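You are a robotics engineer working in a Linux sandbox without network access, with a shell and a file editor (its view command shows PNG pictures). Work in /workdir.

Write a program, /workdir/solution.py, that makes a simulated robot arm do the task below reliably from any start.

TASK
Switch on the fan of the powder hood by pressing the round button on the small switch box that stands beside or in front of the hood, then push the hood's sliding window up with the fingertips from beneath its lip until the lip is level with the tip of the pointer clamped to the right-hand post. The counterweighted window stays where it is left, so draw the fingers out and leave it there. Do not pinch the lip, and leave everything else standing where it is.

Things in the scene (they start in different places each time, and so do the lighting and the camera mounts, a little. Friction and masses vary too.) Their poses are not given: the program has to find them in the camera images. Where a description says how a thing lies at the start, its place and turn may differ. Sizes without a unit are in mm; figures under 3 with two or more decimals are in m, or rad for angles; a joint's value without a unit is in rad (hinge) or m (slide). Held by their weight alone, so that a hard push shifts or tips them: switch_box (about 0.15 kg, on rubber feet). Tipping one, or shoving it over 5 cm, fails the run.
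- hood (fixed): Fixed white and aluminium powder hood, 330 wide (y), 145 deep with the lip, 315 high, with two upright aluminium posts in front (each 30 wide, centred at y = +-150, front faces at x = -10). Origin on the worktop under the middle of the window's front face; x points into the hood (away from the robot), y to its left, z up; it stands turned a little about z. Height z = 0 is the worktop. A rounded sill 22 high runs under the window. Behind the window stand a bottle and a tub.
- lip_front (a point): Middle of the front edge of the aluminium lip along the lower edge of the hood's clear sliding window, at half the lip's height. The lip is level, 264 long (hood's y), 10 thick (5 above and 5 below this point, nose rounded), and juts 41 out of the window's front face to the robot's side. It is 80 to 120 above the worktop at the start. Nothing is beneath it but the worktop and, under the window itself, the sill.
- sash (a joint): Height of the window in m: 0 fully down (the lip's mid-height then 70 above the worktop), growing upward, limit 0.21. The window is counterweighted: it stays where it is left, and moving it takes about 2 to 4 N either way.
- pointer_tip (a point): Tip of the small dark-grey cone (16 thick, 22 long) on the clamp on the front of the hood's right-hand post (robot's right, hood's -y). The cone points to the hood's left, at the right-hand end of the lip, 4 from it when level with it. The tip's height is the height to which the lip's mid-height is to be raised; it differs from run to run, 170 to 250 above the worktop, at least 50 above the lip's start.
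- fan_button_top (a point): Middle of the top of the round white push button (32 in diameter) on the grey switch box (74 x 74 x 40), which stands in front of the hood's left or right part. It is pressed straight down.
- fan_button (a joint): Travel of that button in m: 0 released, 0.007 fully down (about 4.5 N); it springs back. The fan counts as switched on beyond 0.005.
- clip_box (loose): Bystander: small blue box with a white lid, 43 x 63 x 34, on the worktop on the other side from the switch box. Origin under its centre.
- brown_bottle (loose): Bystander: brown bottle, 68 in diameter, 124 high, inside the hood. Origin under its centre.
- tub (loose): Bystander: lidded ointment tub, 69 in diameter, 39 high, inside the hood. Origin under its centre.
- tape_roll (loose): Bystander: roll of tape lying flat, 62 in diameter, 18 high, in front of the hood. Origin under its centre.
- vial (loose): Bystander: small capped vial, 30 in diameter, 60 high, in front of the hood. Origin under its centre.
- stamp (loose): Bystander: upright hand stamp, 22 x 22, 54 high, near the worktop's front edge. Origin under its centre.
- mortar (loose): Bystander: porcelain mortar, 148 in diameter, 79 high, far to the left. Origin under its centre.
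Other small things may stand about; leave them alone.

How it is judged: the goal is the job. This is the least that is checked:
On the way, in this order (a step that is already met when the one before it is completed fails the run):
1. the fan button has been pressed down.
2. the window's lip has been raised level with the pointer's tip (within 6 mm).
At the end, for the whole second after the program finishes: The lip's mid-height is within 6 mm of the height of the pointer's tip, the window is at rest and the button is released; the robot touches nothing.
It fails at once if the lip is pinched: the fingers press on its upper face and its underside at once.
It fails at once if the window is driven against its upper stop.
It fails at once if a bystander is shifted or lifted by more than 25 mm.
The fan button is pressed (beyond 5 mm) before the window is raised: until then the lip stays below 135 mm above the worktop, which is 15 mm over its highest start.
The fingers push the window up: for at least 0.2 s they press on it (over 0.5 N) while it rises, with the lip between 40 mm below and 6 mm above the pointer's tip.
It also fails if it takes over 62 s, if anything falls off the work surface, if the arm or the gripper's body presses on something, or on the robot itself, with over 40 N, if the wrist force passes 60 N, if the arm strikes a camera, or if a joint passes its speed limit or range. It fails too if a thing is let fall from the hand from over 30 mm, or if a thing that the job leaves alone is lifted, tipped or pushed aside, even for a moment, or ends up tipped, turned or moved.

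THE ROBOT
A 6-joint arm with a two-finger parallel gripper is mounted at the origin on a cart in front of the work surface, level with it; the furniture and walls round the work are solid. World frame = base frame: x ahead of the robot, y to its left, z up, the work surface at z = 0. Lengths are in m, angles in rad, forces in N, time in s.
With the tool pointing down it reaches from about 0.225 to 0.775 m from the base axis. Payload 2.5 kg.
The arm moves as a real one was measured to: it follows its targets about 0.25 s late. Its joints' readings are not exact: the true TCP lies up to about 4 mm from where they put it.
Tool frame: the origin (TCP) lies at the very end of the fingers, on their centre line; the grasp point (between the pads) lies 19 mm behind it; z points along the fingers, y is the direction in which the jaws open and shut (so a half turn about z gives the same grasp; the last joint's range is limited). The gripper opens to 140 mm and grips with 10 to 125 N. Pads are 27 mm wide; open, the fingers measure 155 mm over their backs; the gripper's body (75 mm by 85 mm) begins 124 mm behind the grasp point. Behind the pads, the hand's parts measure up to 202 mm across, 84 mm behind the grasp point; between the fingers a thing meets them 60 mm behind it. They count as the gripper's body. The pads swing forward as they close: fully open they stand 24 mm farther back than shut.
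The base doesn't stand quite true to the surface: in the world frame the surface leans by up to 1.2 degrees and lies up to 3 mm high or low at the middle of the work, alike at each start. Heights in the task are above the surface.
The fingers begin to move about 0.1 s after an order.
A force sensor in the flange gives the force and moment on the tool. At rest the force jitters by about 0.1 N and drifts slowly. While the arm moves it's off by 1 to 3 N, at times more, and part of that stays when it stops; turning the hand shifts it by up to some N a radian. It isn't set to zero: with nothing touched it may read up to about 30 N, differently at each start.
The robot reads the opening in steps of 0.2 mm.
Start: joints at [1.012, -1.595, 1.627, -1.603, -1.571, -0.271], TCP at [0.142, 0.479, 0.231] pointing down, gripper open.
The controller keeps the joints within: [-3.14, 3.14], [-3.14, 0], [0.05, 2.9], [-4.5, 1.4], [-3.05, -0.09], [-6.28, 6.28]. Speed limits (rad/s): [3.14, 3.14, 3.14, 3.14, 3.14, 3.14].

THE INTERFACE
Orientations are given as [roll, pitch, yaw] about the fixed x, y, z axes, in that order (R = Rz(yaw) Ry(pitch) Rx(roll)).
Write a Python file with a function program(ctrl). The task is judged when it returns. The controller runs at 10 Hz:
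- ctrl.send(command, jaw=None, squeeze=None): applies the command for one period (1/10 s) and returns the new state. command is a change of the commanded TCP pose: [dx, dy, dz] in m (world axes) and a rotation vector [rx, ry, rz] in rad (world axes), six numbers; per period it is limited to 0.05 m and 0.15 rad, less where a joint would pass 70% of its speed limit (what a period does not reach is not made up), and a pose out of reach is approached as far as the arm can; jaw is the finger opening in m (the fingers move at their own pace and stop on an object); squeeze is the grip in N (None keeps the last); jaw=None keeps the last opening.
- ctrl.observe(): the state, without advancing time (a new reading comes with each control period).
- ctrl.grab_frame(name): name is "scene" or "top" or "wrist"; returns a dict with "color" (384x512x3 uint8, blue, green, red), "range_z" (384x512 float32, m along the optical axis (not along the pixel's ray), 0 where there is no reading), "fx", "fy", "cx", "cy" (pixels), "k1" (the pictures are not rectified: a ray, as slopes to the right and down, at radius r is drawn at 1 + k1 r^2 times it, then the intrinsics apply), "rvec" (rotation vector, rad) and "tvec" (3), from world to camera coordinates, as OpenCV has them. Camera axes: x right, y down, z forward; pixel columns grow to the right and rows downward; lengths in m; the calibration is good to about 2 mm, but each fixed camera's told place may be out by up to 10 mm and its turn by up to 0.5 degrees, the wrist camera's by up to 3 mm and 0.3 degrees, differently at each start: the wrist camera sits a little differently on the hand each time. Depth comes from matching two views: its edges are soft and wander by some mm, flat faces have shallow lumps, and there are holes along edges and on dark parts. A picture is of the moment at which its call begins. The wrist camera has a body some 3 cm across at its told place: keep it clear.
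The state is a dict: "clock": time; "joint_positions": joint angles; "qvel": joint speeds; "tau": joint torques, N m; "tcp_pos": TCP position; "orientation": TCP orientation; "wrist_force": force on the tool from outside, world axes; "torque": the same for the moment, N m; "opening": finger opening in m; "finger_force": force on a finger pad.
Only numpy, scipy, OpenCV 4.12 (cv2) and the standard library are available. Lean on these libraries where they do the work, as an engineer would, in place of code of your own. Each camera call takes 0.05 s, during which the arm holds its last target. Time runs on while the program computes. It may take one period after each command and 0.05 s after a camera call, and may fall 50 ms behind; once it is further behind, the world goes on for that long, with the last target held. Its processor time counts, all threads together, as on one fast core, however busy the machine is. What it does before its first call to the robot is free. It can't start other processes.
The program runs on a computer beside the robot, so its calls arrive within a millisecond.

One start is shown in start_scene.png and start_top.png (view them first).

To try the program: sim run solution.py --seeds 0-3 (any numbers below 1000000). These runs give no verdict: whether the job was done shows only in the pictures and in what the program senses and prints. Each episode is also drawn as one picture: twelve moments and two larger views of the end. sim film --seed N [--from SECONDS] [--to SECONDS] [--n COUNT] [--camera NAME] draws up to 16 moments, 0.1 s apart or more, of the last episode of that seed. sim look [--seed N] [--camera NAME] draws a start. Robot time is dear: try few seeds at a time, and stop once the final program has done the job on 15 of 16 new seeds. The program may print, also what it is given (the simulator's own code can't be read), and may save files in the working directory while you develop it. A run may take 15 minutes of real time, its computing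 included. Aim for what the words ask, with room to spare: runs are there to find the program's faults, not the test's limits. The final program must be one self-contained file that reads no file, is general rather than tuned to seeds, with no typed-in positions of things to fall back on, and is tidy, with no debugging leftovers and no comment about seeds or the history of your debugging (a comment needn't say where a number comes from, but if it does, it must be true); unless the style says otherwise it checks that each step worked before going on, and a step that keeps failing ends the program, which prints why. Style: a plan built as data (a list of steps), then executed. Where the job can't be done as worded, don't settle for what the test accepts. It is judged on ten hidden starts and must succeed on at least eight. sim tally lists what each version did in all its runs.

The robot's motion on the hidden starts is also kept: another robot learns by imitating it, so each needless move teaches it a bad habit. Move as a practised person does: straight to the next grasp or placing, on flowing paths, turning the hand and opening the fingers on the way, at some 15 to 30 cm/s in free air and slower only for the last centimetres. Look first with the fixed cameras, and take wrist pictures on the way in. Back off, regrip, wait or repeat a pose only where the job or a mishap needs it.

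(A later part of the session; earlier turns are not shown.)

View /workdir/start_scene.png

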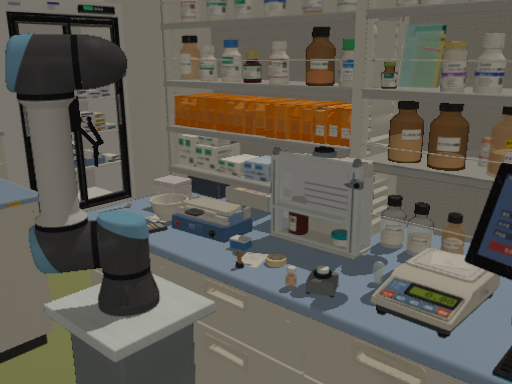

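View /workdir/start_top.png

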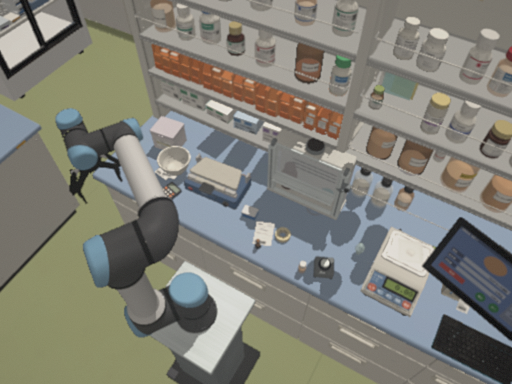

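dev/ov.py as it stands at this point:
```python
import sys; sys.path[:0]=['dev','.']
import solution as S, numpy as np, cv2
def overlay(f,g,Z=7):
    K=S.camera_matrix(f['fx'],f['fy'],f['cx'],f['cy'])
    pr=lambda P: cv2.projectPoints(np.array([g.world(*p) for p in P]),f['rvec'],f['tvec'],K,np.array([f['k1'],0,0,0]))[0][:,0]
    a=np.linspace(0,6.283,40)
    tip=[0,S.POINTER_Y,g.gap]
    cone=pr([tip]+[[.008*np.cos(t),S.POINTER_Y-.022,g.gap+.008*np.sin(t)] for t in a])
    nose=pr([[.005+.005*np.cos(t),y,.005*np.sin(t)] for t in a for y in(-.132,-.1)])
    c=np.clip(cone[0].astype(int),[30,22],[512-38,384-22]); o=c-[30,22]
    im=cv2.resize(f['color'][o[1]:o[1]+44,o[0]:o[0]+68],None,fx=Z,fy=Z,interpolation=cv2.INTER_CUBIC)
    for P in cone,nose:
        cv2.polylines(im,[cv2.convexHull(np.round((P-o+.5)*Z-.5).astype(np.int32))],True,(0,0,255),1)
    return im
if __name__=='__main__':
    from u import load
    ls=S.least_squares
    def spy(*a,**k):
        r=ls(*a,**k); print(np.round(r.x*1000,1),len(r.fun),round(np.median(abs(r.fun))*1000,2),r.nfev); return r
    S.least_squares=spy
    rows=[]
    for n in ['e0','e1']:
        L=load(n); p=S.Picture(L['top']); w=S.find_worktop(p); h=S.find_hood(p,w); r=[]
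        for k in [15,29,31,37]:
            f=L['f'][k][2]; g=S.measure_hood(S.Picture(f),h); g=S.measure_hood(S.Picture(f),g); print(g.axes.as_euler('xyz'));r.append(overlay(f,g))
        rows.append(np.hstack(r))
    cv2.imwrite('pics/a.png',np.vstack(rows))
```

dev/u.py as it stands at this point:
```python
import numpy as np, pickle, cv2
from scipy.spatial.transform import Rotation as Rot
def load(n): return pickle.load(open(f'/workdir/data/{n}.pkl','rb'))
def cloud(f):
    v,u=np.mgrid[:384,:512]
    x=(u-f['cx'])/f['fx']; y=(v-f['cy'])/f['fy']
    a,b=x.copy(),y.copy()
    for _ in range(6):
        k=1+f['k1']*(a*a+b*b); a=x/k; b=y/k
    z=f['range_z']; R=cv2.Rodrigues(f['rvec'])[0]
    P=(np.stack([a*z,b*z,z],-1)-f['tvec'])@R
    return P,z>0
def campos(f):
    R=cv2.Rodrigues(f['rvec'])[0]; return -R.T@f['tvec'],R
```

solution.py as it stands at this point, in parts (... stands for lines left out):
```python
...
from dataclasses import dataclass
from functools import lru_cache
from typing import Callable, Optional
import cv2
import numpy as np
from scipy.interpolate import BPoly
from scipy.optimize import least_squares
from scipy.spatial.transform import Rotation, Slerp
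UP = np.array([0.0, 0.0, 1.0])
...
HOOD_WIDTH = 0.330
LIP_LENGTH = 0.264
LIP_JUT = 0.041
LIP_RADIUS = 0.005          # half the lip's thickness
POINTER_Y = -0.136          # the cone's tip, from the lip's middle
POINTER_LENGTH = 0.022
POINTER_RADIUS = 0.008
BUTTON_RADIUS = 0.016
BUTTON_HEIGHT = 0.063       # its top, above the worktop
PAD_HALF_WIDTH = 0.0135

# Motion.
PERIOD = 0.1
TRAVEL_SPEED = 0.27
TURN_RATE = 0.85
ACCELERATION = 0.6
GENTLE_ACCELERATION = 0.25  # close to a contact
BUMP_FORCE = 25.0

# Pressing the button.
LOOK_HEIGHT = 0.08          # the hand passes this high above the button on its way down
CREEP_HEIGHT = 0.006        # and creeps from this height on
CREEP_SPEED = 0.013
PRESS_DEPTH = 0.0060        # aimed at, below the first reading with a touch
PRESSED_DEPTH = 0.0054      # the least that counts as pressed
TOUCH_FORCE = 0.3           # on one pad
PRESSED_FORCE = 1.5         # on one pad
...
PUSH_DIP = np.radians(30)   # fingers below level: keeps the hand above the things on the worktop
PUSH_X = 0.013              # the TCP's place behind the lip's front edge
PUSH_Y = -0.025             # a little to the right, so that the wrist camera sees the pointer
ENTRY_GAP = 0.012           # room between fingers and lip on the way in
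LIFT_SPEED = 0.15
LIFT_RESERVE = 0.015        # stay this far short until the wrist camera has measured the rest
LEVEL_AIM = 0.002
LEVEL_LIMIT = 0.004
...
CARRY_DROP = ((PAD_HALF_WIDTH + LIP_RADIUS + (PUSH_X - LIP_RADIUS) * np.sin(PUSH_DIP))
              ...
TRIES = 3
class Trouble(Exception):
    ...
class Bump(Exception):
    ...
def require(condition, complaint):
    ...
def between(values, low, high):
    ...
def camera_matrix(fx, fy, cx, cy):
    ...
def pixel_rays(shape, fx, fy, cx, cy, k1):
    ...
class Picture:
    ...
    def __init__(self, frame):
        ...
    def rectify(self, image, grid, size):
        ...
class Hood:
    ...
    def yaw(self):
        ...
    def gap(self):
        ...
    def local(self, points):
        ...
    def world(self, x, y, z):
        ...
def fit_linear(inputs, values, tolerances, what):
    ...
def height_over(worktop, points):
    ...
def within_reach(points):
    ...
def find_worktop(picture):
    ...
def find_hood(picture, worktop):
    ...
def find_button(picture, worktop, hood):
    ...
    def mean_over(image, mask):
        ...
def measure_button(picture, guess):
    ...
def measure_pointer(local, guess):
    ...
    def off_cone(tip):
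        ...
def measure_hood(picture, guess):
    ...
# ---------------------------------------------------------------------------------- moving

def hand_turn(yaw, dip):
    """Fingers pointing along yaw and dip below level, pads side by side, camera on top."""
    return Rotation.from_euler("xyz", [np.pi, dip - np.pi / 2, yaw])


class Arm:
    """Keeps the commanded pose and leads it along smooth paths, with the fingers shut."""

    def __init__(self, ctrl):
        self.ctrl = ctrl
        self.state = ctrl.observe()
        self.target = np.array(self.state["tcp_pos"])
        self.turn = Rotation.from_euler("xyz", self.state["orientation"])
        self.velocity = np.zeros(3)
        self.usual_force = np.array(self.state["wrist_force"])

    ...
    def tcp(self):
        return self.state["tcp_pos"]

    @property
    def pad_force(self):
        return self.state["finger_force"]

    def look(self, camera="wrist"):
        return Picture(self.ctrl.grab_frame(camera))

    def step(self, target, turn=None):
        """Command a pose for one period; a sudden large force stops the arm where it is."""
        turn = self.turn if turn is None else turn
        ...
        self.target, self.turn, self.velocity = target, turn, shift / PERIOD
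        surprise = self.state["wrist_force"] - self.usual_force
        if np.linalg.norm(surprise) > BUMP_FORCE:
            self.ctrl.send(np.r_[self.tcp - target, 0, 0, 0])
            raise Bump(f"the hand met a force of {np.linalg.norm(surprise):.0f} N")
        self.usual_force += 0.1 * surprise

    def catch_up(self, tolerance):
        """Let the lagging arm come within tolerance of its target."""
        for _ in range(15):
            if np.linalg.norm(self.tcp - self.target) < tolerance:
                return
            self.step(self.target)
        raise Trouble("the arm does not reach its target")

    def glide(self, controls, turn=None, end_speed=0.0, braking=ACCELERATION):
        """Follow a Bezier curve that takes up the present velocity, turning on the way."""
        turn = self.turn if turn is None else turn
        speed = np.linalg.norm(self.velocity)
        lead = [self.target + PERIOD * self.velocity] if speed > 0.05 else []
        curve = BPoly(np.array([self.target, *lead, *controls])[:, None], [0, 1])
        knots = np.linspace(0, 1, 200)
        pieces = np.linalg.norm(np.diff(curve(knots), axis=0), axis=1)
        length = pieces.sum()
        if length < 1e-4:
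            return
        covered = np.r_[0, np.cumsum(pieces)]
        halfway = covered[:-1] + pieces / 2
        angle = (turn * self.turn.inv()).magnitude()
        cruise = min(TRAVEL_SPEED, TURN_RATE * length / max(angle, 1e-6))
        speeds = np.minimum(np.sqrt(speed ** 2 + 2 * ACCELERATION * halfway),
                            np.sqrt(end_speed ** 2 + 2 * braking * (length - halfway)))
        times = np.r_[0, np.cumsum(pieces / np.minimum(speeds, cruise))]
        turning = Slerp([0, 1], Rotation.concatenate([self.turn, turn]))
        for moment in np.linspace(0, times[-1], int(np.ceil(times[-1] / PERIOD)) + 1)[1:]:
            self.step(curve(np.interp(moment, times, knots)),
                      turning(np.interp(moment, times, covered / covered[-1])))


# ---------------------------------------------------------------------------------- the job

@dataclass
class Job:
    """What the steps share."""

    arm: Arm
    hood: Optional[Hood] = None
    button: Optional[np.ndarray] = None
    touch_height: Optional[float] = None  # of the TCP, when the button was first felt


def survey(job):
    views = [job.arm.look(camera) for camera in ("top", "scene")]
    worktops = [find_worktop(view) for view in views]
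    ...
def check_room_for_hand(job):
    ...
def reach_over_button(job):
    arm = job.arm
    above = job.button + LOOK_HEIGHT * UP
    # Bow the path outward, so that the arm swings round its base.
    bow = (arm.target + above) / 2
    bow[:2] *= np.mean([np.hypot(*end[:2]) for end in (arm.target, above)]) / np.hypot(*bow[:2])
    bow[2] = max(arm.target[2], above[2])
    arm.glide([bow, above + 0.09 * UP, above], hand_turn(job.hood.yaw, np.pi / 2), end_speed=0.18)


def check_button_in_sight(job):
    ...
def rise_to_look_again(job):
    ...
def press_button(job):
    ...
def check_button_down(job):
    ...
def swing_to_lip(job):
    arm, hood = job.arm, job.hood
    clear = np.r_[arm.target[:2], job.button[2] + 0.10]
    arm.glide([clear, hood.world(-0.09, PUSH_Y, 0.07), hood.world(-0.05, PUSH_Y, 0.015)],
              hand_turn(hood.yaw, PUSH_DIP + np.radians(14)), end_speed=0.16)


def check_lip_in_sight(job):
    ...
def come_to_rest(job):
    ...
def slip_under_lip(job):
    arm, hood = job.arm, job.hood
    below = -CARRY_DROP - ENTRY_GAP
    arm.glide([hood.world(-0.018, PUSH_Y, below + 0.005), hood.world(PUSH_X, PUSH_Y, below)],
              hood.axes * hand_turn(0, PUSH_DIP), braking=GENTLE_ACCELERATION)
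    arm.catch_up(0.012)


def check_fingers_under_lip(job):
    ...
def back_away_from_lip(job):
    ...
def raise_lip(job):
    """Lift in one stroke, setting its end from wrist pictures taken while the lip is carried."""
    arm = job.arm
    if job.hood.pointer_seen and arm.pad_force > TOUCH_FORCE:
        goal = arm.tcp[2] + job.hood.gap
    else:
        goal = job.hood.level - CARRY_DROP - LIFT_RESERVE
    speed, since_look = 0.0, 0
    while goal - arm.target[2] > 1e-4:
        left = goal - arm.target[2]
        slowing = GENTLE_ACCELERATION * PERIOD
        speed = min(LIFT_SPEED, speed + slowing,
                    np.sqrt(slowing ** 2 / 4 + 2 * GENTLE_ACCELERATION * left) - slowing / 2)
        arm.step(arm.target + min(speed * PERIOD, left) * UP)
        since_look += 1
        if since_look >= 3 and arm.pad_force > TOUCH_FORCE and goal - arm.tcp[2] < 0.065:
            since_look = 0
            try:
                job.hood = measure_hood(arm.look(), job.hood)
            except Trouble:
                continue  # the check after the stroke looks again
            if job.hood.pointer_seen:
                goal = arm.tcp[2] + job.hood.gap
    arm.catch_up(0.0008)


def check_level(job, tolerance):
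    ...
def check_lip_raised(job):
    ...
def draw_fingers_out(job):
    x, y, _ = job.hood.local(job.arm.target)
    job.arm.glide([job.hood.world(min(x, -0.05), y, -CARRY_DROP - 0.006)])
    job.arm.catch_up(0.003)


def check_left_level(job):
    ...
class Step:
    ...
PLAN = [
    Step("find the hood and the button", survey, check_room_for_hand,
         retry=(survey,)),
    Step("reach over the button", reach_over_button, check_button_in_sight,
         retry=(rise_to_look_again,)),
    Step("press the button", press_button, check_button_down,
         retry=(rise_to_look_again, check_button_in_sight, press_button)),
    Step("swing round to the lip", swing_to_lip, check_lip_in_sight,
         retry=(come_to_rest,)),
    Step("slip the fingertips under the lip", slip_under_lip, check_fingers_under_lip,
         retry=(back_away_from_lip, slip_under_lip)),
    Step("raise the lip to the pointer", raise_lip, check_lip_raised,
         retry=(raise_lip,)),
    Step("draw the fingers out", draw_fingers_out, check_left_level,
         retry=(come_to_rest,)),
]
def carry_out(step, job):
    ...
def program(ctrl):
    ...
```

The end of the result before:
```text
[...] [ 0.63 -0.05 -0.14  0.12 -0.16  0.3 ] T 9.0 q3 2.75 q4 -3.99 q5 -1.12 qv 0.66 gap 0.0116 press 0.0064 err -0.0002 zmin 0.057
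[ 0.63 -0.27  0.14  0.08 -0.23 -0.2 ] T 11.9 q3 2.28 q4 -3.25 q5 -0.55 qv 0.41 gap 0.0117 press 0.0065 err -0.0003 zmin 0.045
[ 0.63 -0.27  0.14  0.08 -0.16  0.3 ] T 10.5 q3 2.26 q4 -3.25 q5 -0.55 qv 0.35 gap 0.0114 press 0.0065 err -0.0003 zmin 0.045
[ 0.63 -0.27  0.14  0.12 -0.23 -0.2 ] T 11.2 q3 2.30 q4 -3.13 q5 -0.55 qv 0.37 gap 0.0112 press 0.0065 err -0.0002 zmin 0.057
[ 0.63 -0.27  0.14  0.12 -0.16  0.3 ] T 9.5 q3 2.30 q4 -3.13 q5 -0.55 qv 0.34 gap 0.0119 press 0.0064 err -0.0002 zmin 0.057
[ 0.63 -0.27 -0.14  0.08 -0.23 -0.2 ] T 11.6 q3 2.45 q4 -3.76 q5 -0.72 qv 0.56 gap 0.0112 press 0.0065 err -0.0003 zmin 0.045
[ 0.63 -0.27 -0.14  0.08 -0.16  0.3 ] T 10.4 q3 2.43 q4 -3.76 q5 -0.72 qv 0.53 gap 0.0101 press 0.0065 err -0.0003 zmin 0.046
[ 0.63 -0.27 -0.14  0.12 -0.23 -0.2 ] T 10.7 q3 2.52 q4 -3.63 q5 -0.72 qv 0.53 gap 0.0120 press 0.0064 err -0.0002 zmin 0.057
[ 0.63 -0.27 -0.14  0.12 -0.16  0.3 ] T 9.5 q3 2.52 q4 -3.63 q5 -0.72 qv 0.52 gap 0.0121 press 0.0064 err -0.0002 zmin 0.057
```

```bash
cd /workdir; python3 - <<'E'
s=open('solution.py').read()
def rep(a,b):
    global s
    assert s.count(a)==1,a
    s=s.replace(a,b)
rep("""PAD_HALF_WIDTH = 0.0135
""","""PAD_HALF_WIDTH = 0.0135
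HAND_LENGTH = 0.344         # from the wrist's centre to the TCP
""")
rep("""TURN_RATE = 0.85
""","""TURN_RATE = 0.85
WRIST_ROOM = 0.30           # the wrist keeps this far from the base axis, or the elbow folds shut
""")
a=s.index("    def catch_up"); b=s.index("# ---------------------------------------------------------------------------------- the job")
s=s[:a]+'''    def catch_up(self, tolerance):
        """Let the lagging arm come within tolerance of its target."""
        target, turn = self.target, self.turn
        for waited in range(25):
            if np.linalg.norm(self.tcp - target) < tolerance:
                return
            if waited == 10:  # the controller has cut a command short: make up for it
                self.take_pose_as_target()
            self.step(target, turn)
        raise Trouble("the arm does not reach its target")

    def glide(self, controls, turn=None, end_speed=0.0, braking=ACCELERATION,
              wrist_speed=TRAVEL_SPEED):
        """Follow a Bezier curve that takes up the present velocity, turning on the way."""
        speed = np.linalg.norm(self.velocity)
        lead = [self.target + PERIOD * self.velocity] if speed > 0.05 else []
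        curve = BPoly(np.array([self.target, *lead, *controls])[:, None], [0, 1])
        knots = np.linspace(0, 1, 200)
        path = curve(knots)
        pieces = np.linalg.norm(np.diff(path, axis=0), axis=1)
        covered = np.r_[0, np.cumsum(pieces)]
        length = covered[-1]
        if length < 1e-4:
            return
        turning = Slerp([0, 1], Rotation.concatenate([self.turn, self.turn if turn is None else turn]))
        turns = turning(covered / length)
        wrist_path = path - turns.apply(HAND_LENGTH * UP)

        halfway = covered[:-1] + pieces / 2
        durations = np.max([
            pieces / TRAVEL_SPEED,
            pieces / np.sqrt(speed ** 2 + 2 * ACCELERATION * halfway),
            pieces / np.sqrt(end_speed ** 2 + 2 * braking * (length - halfway)),
            np.linalg.norm(np.diff(wrist_path, axis=0), axis=1) / wrist_speed,
            (turns[1:] * turns[:-1].inv()).magnitude() / TURN_RATE], axis=0)
        times = np.r_[0, np.cumsum(durations)]
        for moment in np.linspace(0, times[-1], int(np.ceil(times[-1] / PERIOD)) + 1)[1:]:
            self.step(curve(np.interp(moment, times, knots)),
                      turning(np.interp(moment, times, covered / length)))


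'''+s[b:]
rep("""        self.target = np.array(self.state["tcp_pos"])
        self.turn = Rotation.from_euler("xyz", self.state["orientation"])
""","""        self.take_pose_as_target()
""")
rep('''    def look(self, camera''','''    def take_pose_as_target(self):
        self.target = np.array(self.tcp)
        self.turn = Rotation.from_euler("xyz", self.state["orientation"])

    def look(self, camera''')
rep('''class Arm:
''','''def push_yaw(hood):
    """The hand's heading at the lip: square to it, or as near as leaves the wrist room."""
    tcp = hood.world(PUSH_X, PUSH_Y, 0)
    for yaw in hood.yaw + np.radians(np.arange(0, 21)):
        wrist = tcp - hand_turn(yaw, PUSH_DIP).apply(HAND_LENGTH * UP)
        if np.hypot(*wrist[:2]) > WRIST_ROOM:
            break
    return yaw


class Arm:
''')
rep("hand_turn(job.hood.yaw, np.pi / 2), end_speed=0.18)","hand_turn(push_yaw(job.hood), np.pi / 2),\n              end_speed=0.18)")
rep("hand_turn(hood.yaw, PUSH_DIP + np.radians(14)), end_speed=0.16)","hand_turn(push_yaw(hood), PUSH_DIP + np.radians(14)), end_speed=0.13)")
rep("hood.axes * hand_turn(0, PUSH_DIP), braking=GENTLE_ACCELERATION)","hand_turn(push_yaw(hood), PUSH_DIP), braking=GENTLE_ACCELERATION, wrist_speed=0.22)")
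rep("arm.catch_up(0.0008)","arm.catch_up(0.0012)")
rep("min(x, -0.05), y","min(x, -0.04), y")
open('solution.py','w').write(s)
E
python3 dev/dry.py | grep -v "^reach\|^press\|^raise\|^draw"
```

```text
look button [0.012 0.048 0.119]
look hood [-0.071 -0.04   0.042] 0.09 50.64505984890678
look hood [ 0.013 -0.025  0.011] 0.12690845676956333 30.006786772748768
look hood [ 0.013 -0.025  0.05 ] 0.16612366185188662 30.00084834659358
look hood [ 0.013 -0.025  0.076] 0.19199927653965182 30.000106043324173
look hood [ 0.013 -0.025  0.083] 0.19898127729261156 30.00001325541549
look hood [-0.038 -0.025  0.077] 0.19949179609502218 30.000000025889456
swing [ 0.39  -0.39   0.057] [-0.169 -0.24  -0.033] v 0.002 gap 0.1555 dip 90 [-1.035 -1.377  1.841 -2.041 -1.561 -1.035]
swing [ 0.39  -0.39   0.058] [-0.169 -0.24  -0.032] v 0.013 gap 0.1556 dip 90 [-1.048 -1.401  1.847 -2.035 -1.539 -1.047]
swing [ 0.39  -0.39   0.062] [-0.169 -0.24  -0.028] v 0.046 gap 0.1557 dip 89 [-1.063 -1.44   1.859 -2.027 -1.504 -1.062]
swing [ 0.391 -0.388  0.071] [-0.168 -0.238 -0.019] v 0.091 gap 0.1552 dip 88 [-1.077 -1.495  1.884 -2.023 -1.455 -1.074]
swing [ 0.393 -0.382  0.084] [-0.166 -0.232 -0.006] v 0.140 gap 0.1526 dip 86 [-1.086 -1.558  1.926 -2.03  -1.398 -1.078]
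swing [ 0.397 -0.371  0.099] [-0.162 -0.221  0.009] v 0.185 gap 0.1487 dip 83 [-1.09  -1.622  1.979 -2.051 -1.338 -1.076]
swing [ 0.403 -0.356  0.112] [-0.156 -0.206  0.022] v 0.217 gap 0.1443 dip 80 [-1.091 -1.683  2.04  -2.084 -1.279 -1.068]
swing [ 0.411 -0.337  0.124] [-0.148 -0.187  0.034] v 0.237 gap 0.1394 dip 76 [-1.088 -1.74   2.106 -2.129 -1.221 -1.054]
swing [ 0.42  -0.315  0.133] [-0.139 -0.165  0.043] v 0.248 gap 0.1339 dip 72 [-1.082 -1.791  2.175 -2.185 -1.164 -1.035]
swing [ 0.43  -0.293  0.139] [-0.129 -0.143  0.049] v 0.253 gap 0.1275 dip 69 [-1.073 -1.833  2.245 -2.255 -1.111 -1.009]
swing [ 0.441 -0.27   0.142] [-0.118 -0.12   0.052] v 0.253 gap 0.1202 dip 65 [-1.059 -1.863  2.316 -2.342 -1.063 -0.976]
swing [ 0.452 -0.248  0.144] [-0.107 -0.098  0.054] v 0.250 gap 0.1119 dip 61 [-1.041 -1.876  2.386 -2.449 -1.019 -0.936]
swing [ 0.463 -0.226  0.142] [-0.096 -0.076  0.052] v 0.244 gap 0.1022 dip 57 [-1.02  -1.865  2.453 -2.582 -0.982 -0.889]
swing [ 0.475 -0.207  0.139] [-0.084 -0.057  0.049] v 0.234 gap 0.0911 dip 54 [-1.    -1.819  2.511 -2.741 -0.95  -0.844]
swing [ 0.488 -0.19   0.132] [-0.071 -0.04   0.042] v 0.219 gap 0.0780 dip 51 [-0.993 -1.751  2.55  -2.884 -0.924 -0.817]
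slip [ 0.499 -0.178  0.123] [-0.06  -0.028  0.033] v 0.187 gap 0.0641 dip 48 [-0.997 -1.673  2.583 -3.027 -0.894 -0.8  ]
slip [ 0.509 -0.171  0.113] [-0.05  -0.021  0.023] v 0.156 gap 0.0507 dip 45 [-1.005 -1.582  2.608 -3.173 -0.862 -0.787]
slip [ 0.518 -0.169  0.102] [-0.041 -0.019  0.012] v 0.140 gap 0.0382 dip 43 [-1.011 -1.477  2.623 -3.325 -0.832 -0.769]
slip [ 0.526 -0.168  0.091] [-0.033 -0.018  0.001] v 0.135 gap 0.0267 dip 40 [-1.013 -1.367  2.628 -3.476 -0.805 -0.745]
slip [ 0.534 -0.17   0.081] [-0.025 -0.02  -0.009] v 0.133 gap 0.0168 dip 38 [-1.01  -1.274  2.622 -3.598 -0.786 -0.719]
slip [ 0.542 -0.171  0.072] [-0.017 -0.021 -0.018] v 0.125 gap 0.0108 dip 36 [-1.004 -1.205  2.612 -3.688 -0.773 -0.693]
slip [ 0.55  -0.173  0.064] [-0.009 -0.023 -0.026] v 0.109 gap 0.0105 dip 34 [-0.997 -1.159  2.601 -3.749 -0.766 -0.672]
slip [ 0.557 -0.174  0.059] [-0.002 -0.024 -0.031] v 0.089 gap 0.0110 dip 33 [-0.992 -1.132  2.593 -3.785 -0.763 -0.657]
slip [ 0.563 -0.174  0.056] [ 0.004 -0.024 -0.034] v 0.068 gap 0.0109 dip 32 [-0.99  -1.121  2.59  -3.8   -0.761 -0.651]
[ 0.6  -0.15  0.    0.09 -0.21 -0.24] T 11.0 q3 2.64 q4 -3.80 q5 -0.65 qv 0.51 gap 0.0105 press 0.0064 err -0.0005 zmin 0.056
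[ 0.56 -0.05  0.14  0.08 -0.23 -0.2 ] T 10.8 q3 2.72 q4 -3.40 q5 -0.52 qv 0.57 gap 0.0118 press 0.0064 err -0.0005 zmin 0.045
[ 0.56 -0.05  0.14  0.08 -0.16  0.3 ] T 9.7 q3 2.72 q4 -3.40 q5 -0.52 qv 0.50 gap 0.0117 press 0.0064 err -0.0005 zmin 0.045
[ 0.56 -0.05  0.14  0.12 -0.23 -0.2 ] T 10.1 q3 2.69 q4 -3.17 q5 -0.52 qv 0.50 gap 0.0094 press 0.0064 err -0.0004 zmin 0.057
[ 0.56 -0.05  0.14  0.12 -0.16  0.3 ] T 9.0 q3 2.69 q4 -3.17 q5 -0.52 qv 0.50 gap 0.0111 press 0.0065 err -0.0004 zmin 0.057
[ 0.56 -0.05 -0.14  0.08 -0.23 -0.2 ] T 10.5 q3 2.80 q4 -3.69 q5 -0.54 qv 0.57 gap 0.0077 press 0.0064 err -0.0005 zmin 0.046
[ 0.56 -0.05 -0.14  0.08 -0.16  0.3 ] T 10.1 q3 2.81 q4 -3.69 q5 -0.54 qv 0.65 gap 0.0105 press 0.0064 err -0.0005 zmin 0.045
[ 0.56 -0.05 -0.14  0.12 -0.23 -0.2 ] T 9.8 q3 2.78 q4 -3.42 q5 -0.54 qv 0.58 gap 0.0085 press 0.0064 err -0.0005 zmin 0.057
[ 0.56 -0.05 -0.14  0.12 -0.16  0.3 ] T 9.3 q3 2.78 q4 -3.42 q5 -0.54 qv 0.58 gap 0.0102 press 0.0064 err -0.0005 zmin 0.057
[ 0.56 -0.27  0.14  0.08 -0.23 -0.2 ] T 11.6 q3 2.40 q4 -3.04 q5 -0.52 qv 0.31 gap 0.0118 press 0.0064 err -0.0005 zmin 0.045
[ 0.56 -0.27  0.14  0.08 -0.16  0.3 ] T 10.2 q3 2.40 q4 -3.04 q5 -0.52 qv 0.30 gap 0.0117 press 0.0064 err -0.0005 zmin 0.045
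[ 0.56 -0.27  0.14  0.12 -0.23 -0.2 ] T 11.0 q3 2.38 q4 -2.90 q5 -0.52 qv 0.28 gap 0.0098 press 0.0064 err -0.0004 zmin 0.057
[ 0.56 -0.27  0.14  0.12 -0.16  0.3 ] T 9.6 q3 2.38 q4 -2.90 q5 -0.52 qv 0.29 gap 0.0110 press 0.0064 err -0.0004 zmin 0.057
[ 0.56 -0.27 -0.14  0.08 -0.23 -0.2 ] T 11.5 q3 2.61 q4 -3.72 q5 -0.61 qv 0.47 gap 0.0113 press 0.0064 err -0.0005 zmin 0.045
[ 0.56 -0.27 -0.14  0.08 -0.16  0.3 ] T 10.3 q3 2.59 q4 -3.72 q5 -0.61 qv 0.48 gap 0.0114 press 0.0064 err -0.0005 zmin 0.045
[ 0.56 -0.27 -0.14  0.12 -0.23 -0.2 ] T 10.7 q3 2.63 q4 -3.55 q5 -0.61 qv 0.46 gap 0.0088 press 0.0064 err -0.0004 zmin 0.057
[ 0.56 -0.27 -0.14  0.12 -0.16  0.3 ] T 9.7 q3 2.63 q4 -3.55 q5 -0.61 qv 0.47 gap 0.0113 press 0.0064 err -0.0004 zmin 0.057
[ 0.63 -0.05  0.14  0.08 -0.23 -0.2 ] T 10.9 q3 2.60 q4 -3.88 q5 -0.70 qv 0.55 gap 0.0112 press 0.0065 err -0.0005 zmin 0.046
[ 0.63 -0.05  0.14  0.08 -0.16  0.3 ] T 9.8 q3 2.60 q4 -3.88 q5 -0.70 qv 0.48 gap 0.0116 press 0.0064 err -0.0005 zmin 0.045
[ 0.63 -0.05  0.14  0.12 -0.23 -0.2 ] T 10.1 q3 2.66 q4 -3.71 q5 -0.70 qv 0.51 gap 0.0118 press 0.0064 err -0.0004 zmin 0.057
[ 0.63 -0.05  0.14  0.12 -0.16  0.3 ] T 9.1 q3 2.66 q4 -3.71 q5 -0.70 qv 0.47 gap 0.0113 press 0.0064 err -0.0004 zmin 0.057
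[ 0.63 -0.05 -0.14  0.08 -0.23 -0.2 ] T 10.7 q3 2.65 q4 -4.16 q5 -1.14 qv 0.60 gap 0.0089 press 0.0064 err -0.0005 zmin 0.047
[ 0.63 -0.05 -0.14  0.08 -0.16  0.3 ] T 10.0 q3 2.64 q4 -4.16 q5 -1.14 qv 0.50 gap 0.0087 press 0.0065 err -0.0005 zmin 0.046
[ 0.63 -0.05 -0.14  0.12 -0.23 -0.2 ] T 9.8 q3 2.73 q4 -3.99 q5 -1.14 qv 0.58 gap 0.0117 press 0.0064 err -0.0004 zmin 0.057
[ 0.63 -0.05 -0.14  0.12 -0.16  0.3 ] T 9.2 q3 2.73 q4 -3.99 q5 -1.14 qv 0.49 gap 0.0100 press 0.0065 err -0.0004 zmin 0.057
[ 0.63 -0.27  0.14  0.08 -0.23 -0.2 ] T 11.7 q3 2.27 q4 -3.25 q5 -0.55 qv 0.36 gap 0.0116 press 0.0064 err -0.0005 zmin 0.045
[ 0.63 -0.27  0.14  0.08 -0.16  0.3 ] T 10.4 q3 2.27 q4 -3.25 q5 -0.55 qv 0.33 gap 0.0121 press 0.0064 err -0.0005 zmin 0.045
[ 0.63 -0.27  0.14  0.12 -0.23 -0.2 ] T 11.0 q3 2.29 q4 -3.13 q5 -0.55 qv 0.35 gap 0.0110 press 0.0065 err -0.0004 zmin 0.057
[ 0.63 -0.27  0.14  0.12 -0.16  0.3 ] T 9.6 q3 2.29 q4 -3.13 q5 -0.55 qv 0.32 gap 0.0117 press 0.0064 err -0.0004 zmin 0.057
[ 0.63 -0.27 -0.14  0.08 -0.23 -0.2 ] T 11.5 q3 2.45 q4 -3.76 q5 -0.74 qv 0.50 gap 0.0112 press 0.0064 err -0.0005 zmin 0.045
[ 0.63 -0.27 -0.14  0.08 -0.16  0.3 ] T 10.3 q3 2.43 q4 -3.76 q5 -0.74 qv 0.43 gap 0.0116 press 0.0064 err -0.0005 zmin 0.045
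[ 0.63 -0.27 -0.14  0.12 -0.23 -0.2 ] T 10.6 q3 2.50 q4 -3.63 q5 -0.74 qv 0.47 gap 0.0118 press 0.0064 err -0.0004 zmin 0.057
[ 0.63 -0.27 -0.14  0.12 -0.16  0.3 ] T 9.8 q3 2.50 q4 -3.63 q5 -0.74 qv 0.39 gap 0.0111 press 0.0064 err -0.0004 zmin 0.057
```

```bash
cd /workdir; cat > dev/logged.py <<'E'
import os,pickle,hashlib
_g={'__name__':'solution_under_test'}
import sys,types
_m=types.ModuleType('solution_under_test'); sys.modules[_m.__name__]=_m
exec(open('/workdir/solution.py').read(),_m.__dict__)
class Spy:
    def __init__(s,c): s.c=c; s.s=[]; s.f=[]; s.tag=''
    def observe(s): return s.c.observe()
    def send(s,cmd,**k):
        r=s.c.send(cmd,**k); s.s.append((s.tag,cmd,r)); return r
    def grab_frame(s,n):
        st=s.s[-1][2] if s.s else None
        f=s.c.grab_frame(n); s.f.append((s.tag,n,st,f)); return f
def program(ctrl):
    spy=Spy(ctrl); co=_m.carry_out; est=[]
    def wrap(step,job):
        spy.tag=step.name.split()[0]; r=co(step,job); est.append((spy.tag,job.button,job.hood and (job.hood.lip,job.hood.axes.as_rotvec(),job.hood.level))); return r
    _m.carry_out=wrap
    try: _m.program(spy)
    finally:
        n='r'+hashlib.md5(spy.f[0][3]['tvec'].tobytes()).hexdigest()[:4]; print('log',n)
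        pickle.dump(dict(s=spy.s,f=spy.f,est=est,end=ctrl.grab_frame('scene')),open(f'/workdir/data/{n}.pkl','wb'))
E
sim run dev/logged.py --seeds 2-5
```

```text
seed 2: ran (12.49 s, 0.09 s of it while the program computed)
  peaks (forces smoothed over 0.04 s; joint_speed as a share of its limit): {'wrist_N': 7.15, 'joint_speed': 0.49}
  printed:
    Done: fan button pressed, lip -1.1 mm from the pointer's height.
    log r403d
seed 3: ran (11.85 s, 0.05 s of it while the program computed)
  peaks (forces smoothed over 0.04 s; joint_speed as a share of its limit): {'wrist_N': 6.84, 'joint_speed': 0.33}
  printed:
    Done: fan button pressed, lip -0.8 mm from the pointer's height.
    log r8a32
seed 4: ran (12.16 s, 0.06 s of it while the program computed)
  peaks (forces smoothed over 0.04 s; joint_speed as a share of its limit): {'wrist_N': 6.39, 'joint_speed': 0.45}
  printed:
    Done: fan button pressed, lip -0.6 mm from the pointer's height.
    log rbf85
seed 5: ran (10.97 s, 0.07 s of it while the program computed)
  peaks (forces smoothed over 0.04 s; joint_speed as a share of its limit): {'wrist_N': 6.98, 'joint_speed': 0.46}
  printed:
    Done: fan button pressed, lip -1.3 mm from the pointer's height.
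    log r0497
seed 2 drawn, picture: /workdir/pics/film_14_2.png
seed 3 drawn, picture: /workdir/pics/film_14_3.png
seed 4 drawn, picture: /workdir/pics/film_14_4.png
seed 5 drawn, picture: /workdir/pics/film_14_5.png
4 run
```

View /workdir/pics/film_14_2.png

```bash
cd /workdir; cat > dev/t2.py <<'E'
import sys; sys.path[:0]=['dev','.']
from u import load
import solution as S, numpy as np, cv2
from ov import overlay
from scipy.spatial.transform import Rotation as Rot
np.set_printoptions(precision=4,suppress=True,linewidth=190)
rows=[]
for j,n in enumerate(sys.argv[2:]):
    L=load(n); E={e[0]:e for e in L['est']}
    H=lambda k:S.Hood(E[k][2][0],Rot.from_rotvec(E[k][2][1]),E[k][2][2])
    print(n,'button',E['find'][1],E['reach'][1],'lip',H('find').lip,H('swing').lip,'yaw %.3f'%H('swing').yaw,'levels',np.array([H(k).level for k in('find','swing','raise','draw')]))
    prev=None
    for tag,c,s in L['s']:
        v=0 if prev is None else np.linalg.norm(s['tcp_pos']-prev['tcp_pos'])/(s['clock']-prev['clock']); dt=0 if prev is None else s['clock']-prev['clock']; prev=s
        if j<int(sys.argv[1]) and (tag!='reach'or dt>.11): print(tag,'%.2f %.2f'%(s['clock'],dt),s['tcp_pos'],'v %.3f'%v,s['wrist_force'].round(1),'%.2f'%s['finger_force'],s['joint_positions'][2].round(2))
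    pr=[s for t,c,s in L['s'] if t in('press','swing') and s['finger_force']>.2]
    print('  press: first f %.2f depth from first %.4f max f %.2f; est-touch %.4f'%(pr[0]['finger_force'],pr[0]['tcp_pos'][2]-min(s['tcp_pos'][2] for s in pr),max(s['finger_force'] for s in pr),E['reach'][1][2]-pr[0]['tcp_pos'][2]),'lift f',np.percentile([s['finger_force'] for t,c,s in L['s'] if t=='raise' and s['finger_force']>0],[0,50,100]))
    h=H('swing'); out=[]
    for tag,cam,st,f in L['f']:
        if tag in('raise','draw'):
            h=S.measure_hood(S.Picture(f),h); out.append('%.1f%s/%.1f'%(h.gap*1e3,'' if h.pointer_seen else '?',(h.gap+st['tcp_pos'][2])*1e3))
    print('  gaps/goals',out)
    W=[f for f in L['f'] if f[1]=='wrist']
    rows.append(np.hstack([cv2.resize(f[3]['color'],(410,308),interpolation=cv2.INTER_AREA) for f in (W[0],W[1],W[-2])]+[overlay(W[-1][3],h)]))
cv2.imwrite('pics/a.png',np.vstack(rows))
E
python3 dev/t2.py 1 r403d r8a32 rbf85 r0497
```

View /workdir/pics/a.png

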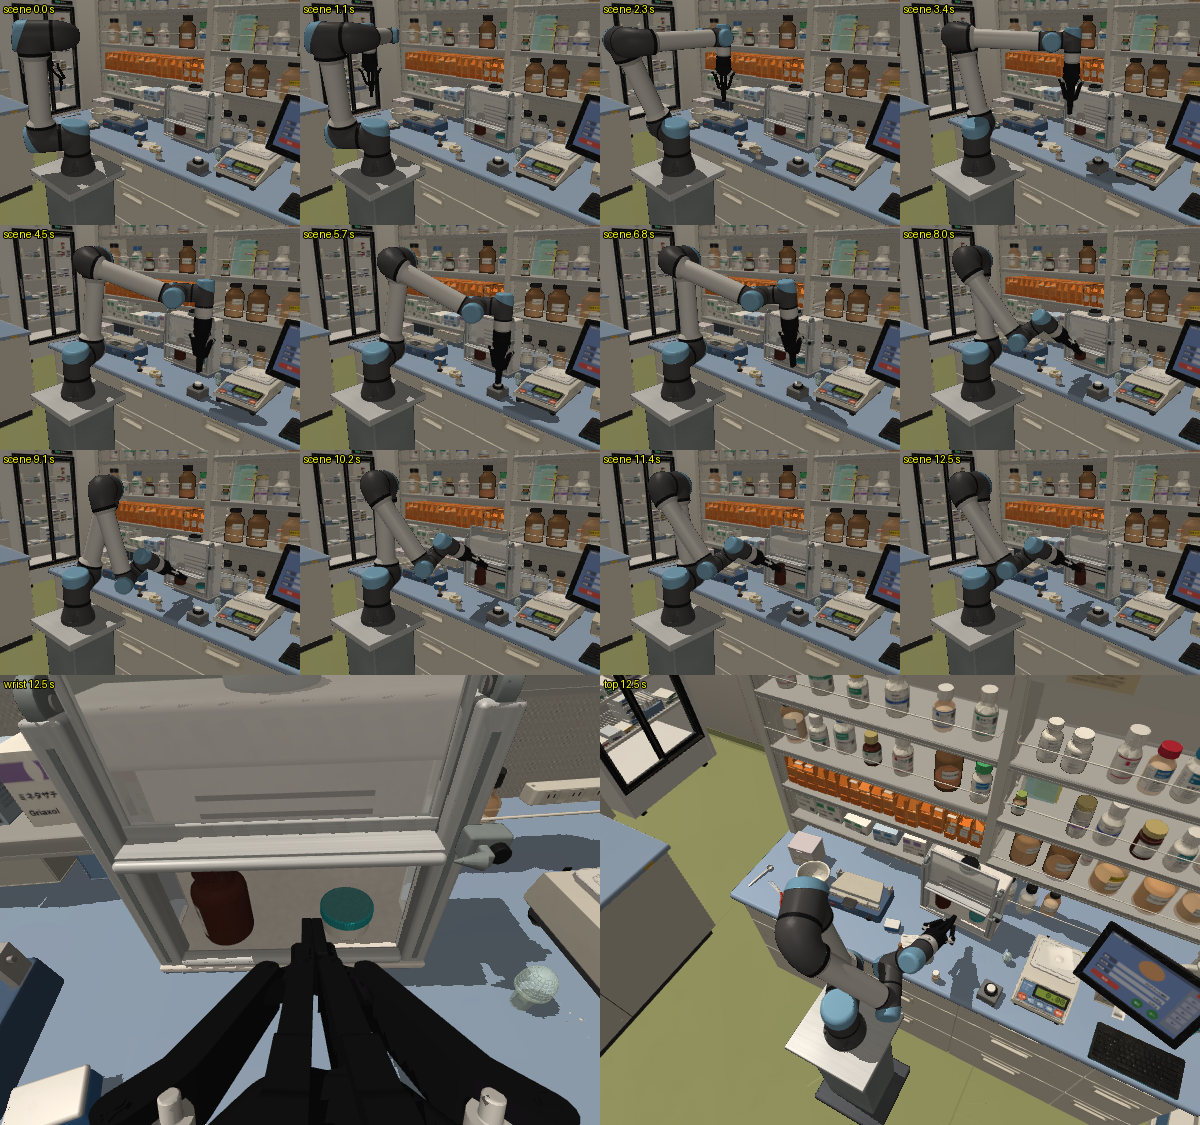

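```text
r403d button [ 0.3609 -0.4009  0.0833] [ 0.3557 -0.4069  0.074 ] lip [ 0.5592 -0.1606  0.1152] [ 0.5589 -0.1598  0.1077] yaw -0.071 levels [0.1963 0.188  0.1881 0.1879]
press 4.14 0.15 [ 0.3655 -0.3855  0.1782] v 0.216 [ -3.4  -5.  -12.5] 0.00 1.67
press 4.24 0.10 [ 0.3627 -0.3953  0.1653] v 0.165 [ -2.5  -4.9 -12.3] 0.00 1.69
press 4.34 0.10 [ 0.3604 -0.4012  0.1506] v 0.160 [ -1.9  -4.5 -12.4] 0.00 1.71
press 4.44 0.10 [ 0.3587 -0.4045  0.1358] v 0.153 [ -2.5  -4.4 -12.7] 0.00 1.73
press 4.54 0.10 [ 0.3575 -0.406   0.122 ] v 0.139 [ -3.2  -4.9 -12.3] 0.00 1.76
press 4.64 0.10 [ 0.3567 -0.4067  0.1099] v 0.121 [ -2.3  -4.7 -11.9] 0.00 1.78
press 4.74 0.10 [ 0.3563 -0.4069  0.1   ] v 0.100 [ -2.2  -4.5 -12.6] 0.00 1.8
press 4.84 0.10 [ 0.356  -0.4069  0.0921] v 0.079 [ -2.2  -3.5 -12.8] 0.00 1.81
press 4.94 0.10 [ 0.3559 -0.4069  0.0864] v 0.056 [ -2.5  -4.6 -12.6] 0.00 1.82
press 5.04 0.10 [ 0.3558 -0.4069  0.0828] v 0.037 [ -3.2  -4.3 -13.1] 0.00 1.83
press 5.14 0.10 [ 0.3558 -0.4069  0.0802] v 0.025 [ -2.6  -4.6 -12.2] 0.00 1.83
press 5.24 0.10 [ 0.3557 -0.4069  0.0784] v 0.019 [ -2.7  -4.3 -12.7] 0.00 1.84
press 5.34 0.10 [ 0.3558 -0.4069  0.0768] v 0.015 [ -2.9  -4.5 -12.3] 0.00 1.84
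press 5.44 0.10 [ 0.3558 -0.4069  0.0754] v 0.014 [ -3.   -4.  -11.9] 0.00 1.84
press 5.54 0.10 [ 0.3558 -0.4069  0.0741] v 0.013 [ -3.7  -4.  -10.7] 0.76 1.84
press 5.64 0.10 [ 0.3558 -0.407   0.0728] v 0.013 [-3.1 -3.5 -9.9] 1.05 1.85
press 5.74 0.10 [ 0.3558 -0.407   0.0712] v 0.017 [-3.  -3.9 -9.3] 1.42 1.85
press 5.84 0.10 [ 0.3558 -0.407   0.0699] v 0.013 [-3.3 -4.  -8.5] 1.71 1.85
press 5.94 0.10 [ 0.3558 -0.4071  0.0691] v 0.007 [-3.8 -3.6 -8.4] 1.87 1.85
press 6.04 0.10 [ 0.3558 -0.4071  0.0687] v 0.004 [-3.2 -3.6 -8.4] 1.95 1.85
swing 6.14 0.10 [ 0.3558 -0.4071  0.0686] v 0.001 [-3.6 -3.8 -8.5] 1.96 1.85
swing 6.24 0.10 [ 0.3558 -0.407   0.07  ] v 0.013 [-3.5 -4.7 -9.8] 1.65 1.85
swing 6.34 0.10 [ 0.356  -0.4065  0.0744] v 0.044 [ -3.2  -5.3 -12.6] 0.66 1.86
swing 6.44 0.10 [ 0.3571 -0.404   0.0827] v 0.088 [ -2.4  -4.6 -13.5] 0.00 1.86
swing 6.54 0.10 [ 0.36   -0.3986  0.0953] v 0.140 [ -1.3  -5.7 -13.4] 0.00 1.87
swing 6.64 0.10 [ 0.3655 -0.3882  0.1099] v 0.188 [ -3.9  -5.8 -13.8] 0.00 1.89
swing 6.74 0.10 [ 0.3735 -0.373   0.1242] v 0.223 [ -1.5  -5.  -13.1] 0.00 1.93
swing 6.84 0.10 [ 0.3835 -0.3544  0.1364] v 0.244 [ -1.9  -4.8 -12.2] 0.00 1.97
swing 6.94 0.10 [ 0.395  -0.3338  0.1461] v 0.255 [ -2.4  -4.4 -11.8] 0.00 2.02
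swing 7.04 0.10 [ 0.4075 -0.3121  0.1531] v 0.260 [ -3.1  -3.9 -12.8] 0.00 2.08
swing 7.14 0.10 [ 0.4208 -0.2899  0.1576] v 0.263 [ -0.9  -4.6 -11.7] 0.00 2.14
swing 7.24 0.10 [ 0.4348 -0.2679  0.1597] v 0.262 [ -3.   -5.3 -11.9] 0.00 2.2
swing 7.34 0.10 [ 0.4494 -0.2468  0.1593] v 0.257 [ -5.1  -4.  -13. ] 0.00 2.27
swing 7.44 0.10 [ 0.4643 -0.2273  0.1563] v 0.247 [ -3.5  -5.2 -12.4] 0.00 2.34
swing 7.54 0.10 [ 0.4791 -0.2108  0.1502] v 0.230 [ -3.5  -3.7 -12.9] 0.00 2.4
slip 7.69 0.15 [ 0.497  -0.1944  0.1381] v 0.181 [ -3.6  -4.2 -13.4] 0.00 2.48
slip 7.79 0.10 [ 0.506  -0.1889  0.1301] v 0.131 [ -3.9  -3.5 -12.9] 0.00 2.52
slip 7.89 0.10 [ 0.5145 -0.1864  0.1205] v 0.131 [ -3.8  -5.3 -12.8] 0.00 2.55
slip 7.99 0.10 [ 0.523  -0.1858  0.1101] v 0.135 [ -4.3  -3.6 -12.7] 0.00 2.58
slip 8.09 0.10 [ 0.5316 -0.1861  0.0999] v 0.134 [ -3.9  -3.9 -11.8] 0.00 2.6
slip 8.19 0.10 [ 0.5402 -0.1867  0.0908] v 0.125 [ -2.6  -4.6 -13.5] 0.00 2.62
slip 8.29 0.10 [ 0.5482 -0.1871  0.0836] v 0.108 [ -3.9  -3.8 -13.8] 0.00 2.62
slip 8.39 0.10 [ 0.5553 -0.1872  0.0782] v 0.089 [ -2.6  -4.4 -14.1] 0.00 2.62
slip 8.49 0.10 [ 0.5611 -0.1873  0.0747] v 0.068 [ -2.6  -5.2 -14. ] 0.00 2.61
raise 8.59 0.10 [ 0.5652 -0.1872  0.0726] v 0.046 [ -3.   -4.7 -14.7] 0.00 2.61
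raise 8.69 0.10 [ 0.5676 -0.1871  0.0723] v 0.024 [ -3.6  -4.8 -14.1] 0.00 2.6
raise 8.79 0.10 [ 0.5688 -0.187   0.0741] v 0.022 [ -3.1  -4.7 -13.7] 0.00 2.6
raise 8.89 0.10 [ 0.5694 -0.187   0.0782] v 0.042 [ -3.2  -4.2 -14.2] 0.00 2.6
raise 8.99 0.10 [ 0.5697 -0.1871  0.0848] v 0.066 [ -3.4  -4.1 -13.9] 0.52 2.6
raise 9.14 0.15 [ 0.5699 -0.187   0.0974] v 0.084 [ -4.3  -3.3 -17.9] 1.86 2.59
raise 9.24 0.10 [ 0.5699 -0.1869  0.1069] v 0.096 [ -5.3  -0.5 -18.6] 2.22 2.59
raise 9.34 0.10 [ 0.57   -0.1869  0.1184] v 0.114 [ -6.6   1.  -17. ] 2.60 2.58
raise 9.49 0.15 [ 0.5701 -0.1869  0.135 ] v 0.111 [ -5.2  -0.6 -17.4] 2.01 2.57
raise 9.59 0.10 [ 0.5701 -0.1868  0.1436] v 0.086 [ -4.1  -1.6 -17.4] 1.67 2.56
raise 9.69 0.10 [ 0.57   -0.1868  0.1512] v 0.076 [ -3.2  -1.8 -17.3] 1.55 2.56
raise 9.84 0.15 [ 0.5699 -0.1868  0.1595] v 0.055 [ -3.3  -2.4 -16.8] 1.35 2.55
raise 9.94 0.10 [ 0.5699 -0.1867  0.1625] v 0.030 [ -3.1  -3.2 -17.1] 1.25 2.54
raise 10.04 0.10 [ 0.5699 -0.1867  0.1641] v 0.016 [ -3.   -2.5 -16.6] 1.20 2.54
raise 10.14 0.10 [ 0.5698 -0.1867  0.1648] v 0.008 [ -2.6  -2.8 -17.3] 1.18 2.54
draw 10.29 0.15 [ 0.5697 -0.1868  0.1653] v 0.003 [ -2.3  -3.7 -17.5] 1.09 2.54
draw 10.39 0.10 [ 0.5687 -0.1868  0.1654] v 0.010 [ -2.7  -4.2 -13.8] 0.00 2.54
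draw 10.49 0.10 [ 0.565  -0.1866  0.1649] v 0.037 [ -2.7  -4.8 -14. ] 0.00 2.55
draw 10.59 0.10 [ 0.5573 -0.1863  0.1634] v 0.079 [ -2.2  -4.5 -13.4] 0.00 2.57
draw 10.69 0.10 [ 0.5465 -0.1857  0.1613] v 0.109 [ -1.7  -3.4 -13.1] 0.00 2.6
draw 10.79 0.10 [ 0.5358 -0.185   0.1592] v 0.109 [ -3.3  -4.7 -13.5] 0.00 2.63
draw 10.89 0.10 [ 0.5278 -0.1844  0.1576] v 0.083 [ -3.3  -4.6 -12.9] 0.00 2.65
draw 10.99 0.10 [ 0.523  -0.184   0.1567] v 0.049 [ -2.3  -4.8 -13.6] 0.00 2.66
draw 11.09 0.10 [ 0.5206 -0.1837  0.1562] v 0.025 [ -3.   -4.4 -13.4] 0.00 2.67
  press: first f 0.76 depth from first 0.0055 max f 1.96; est-touch -0.0001 lift f [0.5205 1.5499 2.5953]
  gaps/goals ['80.7/165.5', '47.4/165.8', '14.7/165.9', '1.5/166.3', '1.1/157.3']
r8a32 button [0.427  0.0616 0.0659] [0.4343 0.0712 0.0669] lip [ 0.5488 -0.256   0.1108] [ 0.5476 -0.2557  0.1155] yaw 0.032 levels [0.2172 0.2174 0.2165 0.2165]
  press: first f 0.81 depth from first 0.0056 max f 2.04; est-touch 0.0025 lift f [1.1062 1.3984 2.3895]
  gaps/goals ['78.2/190.5', '37.5/190.6', '9.5/190.9', '0.8/190.9', '0.8/186.1']
rbf85 button [ 0.3764 -0.3798  0.0594] [ 0.3878 -0.3764  0.0725] lip [ 0.5659 -0.1904  0.097 ] [ 0.575  -0.1864  0.1038] yaw -0.069 levels [0.1811 0.1839 0.1843 0.1841]
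  press: first f 0.65 depth from first 0.0055 max f 1.86; est-touch -0.0014 lift f [0.8794 1.1679 2.1954]
  gaps/goals ['77.9/158.5', '44.0/158.3', '13.2/159.0', '1.0/159.1', '0.6/153.4']
r0497 button [0.4392 0.0489 0.062 ] [0.4482 0.0551 0.0659] lip [ 0.5801 -0.1024  0.1082] [ 0.5832 -0.101   0.1184] yaw -0.030 levels [0.2055 0.2093 0.2088 0.2091]
  press: first f 0.79 depth from first 0.0056 max f 2.01; est-touch 0.0012 lift f [0.9475 1.4023 2.4469]
  gaps/goals ['75.8/179.6', '38.3/180.2', '9.9/180.4', '1.4/180.6', '1.3/178.1']
```

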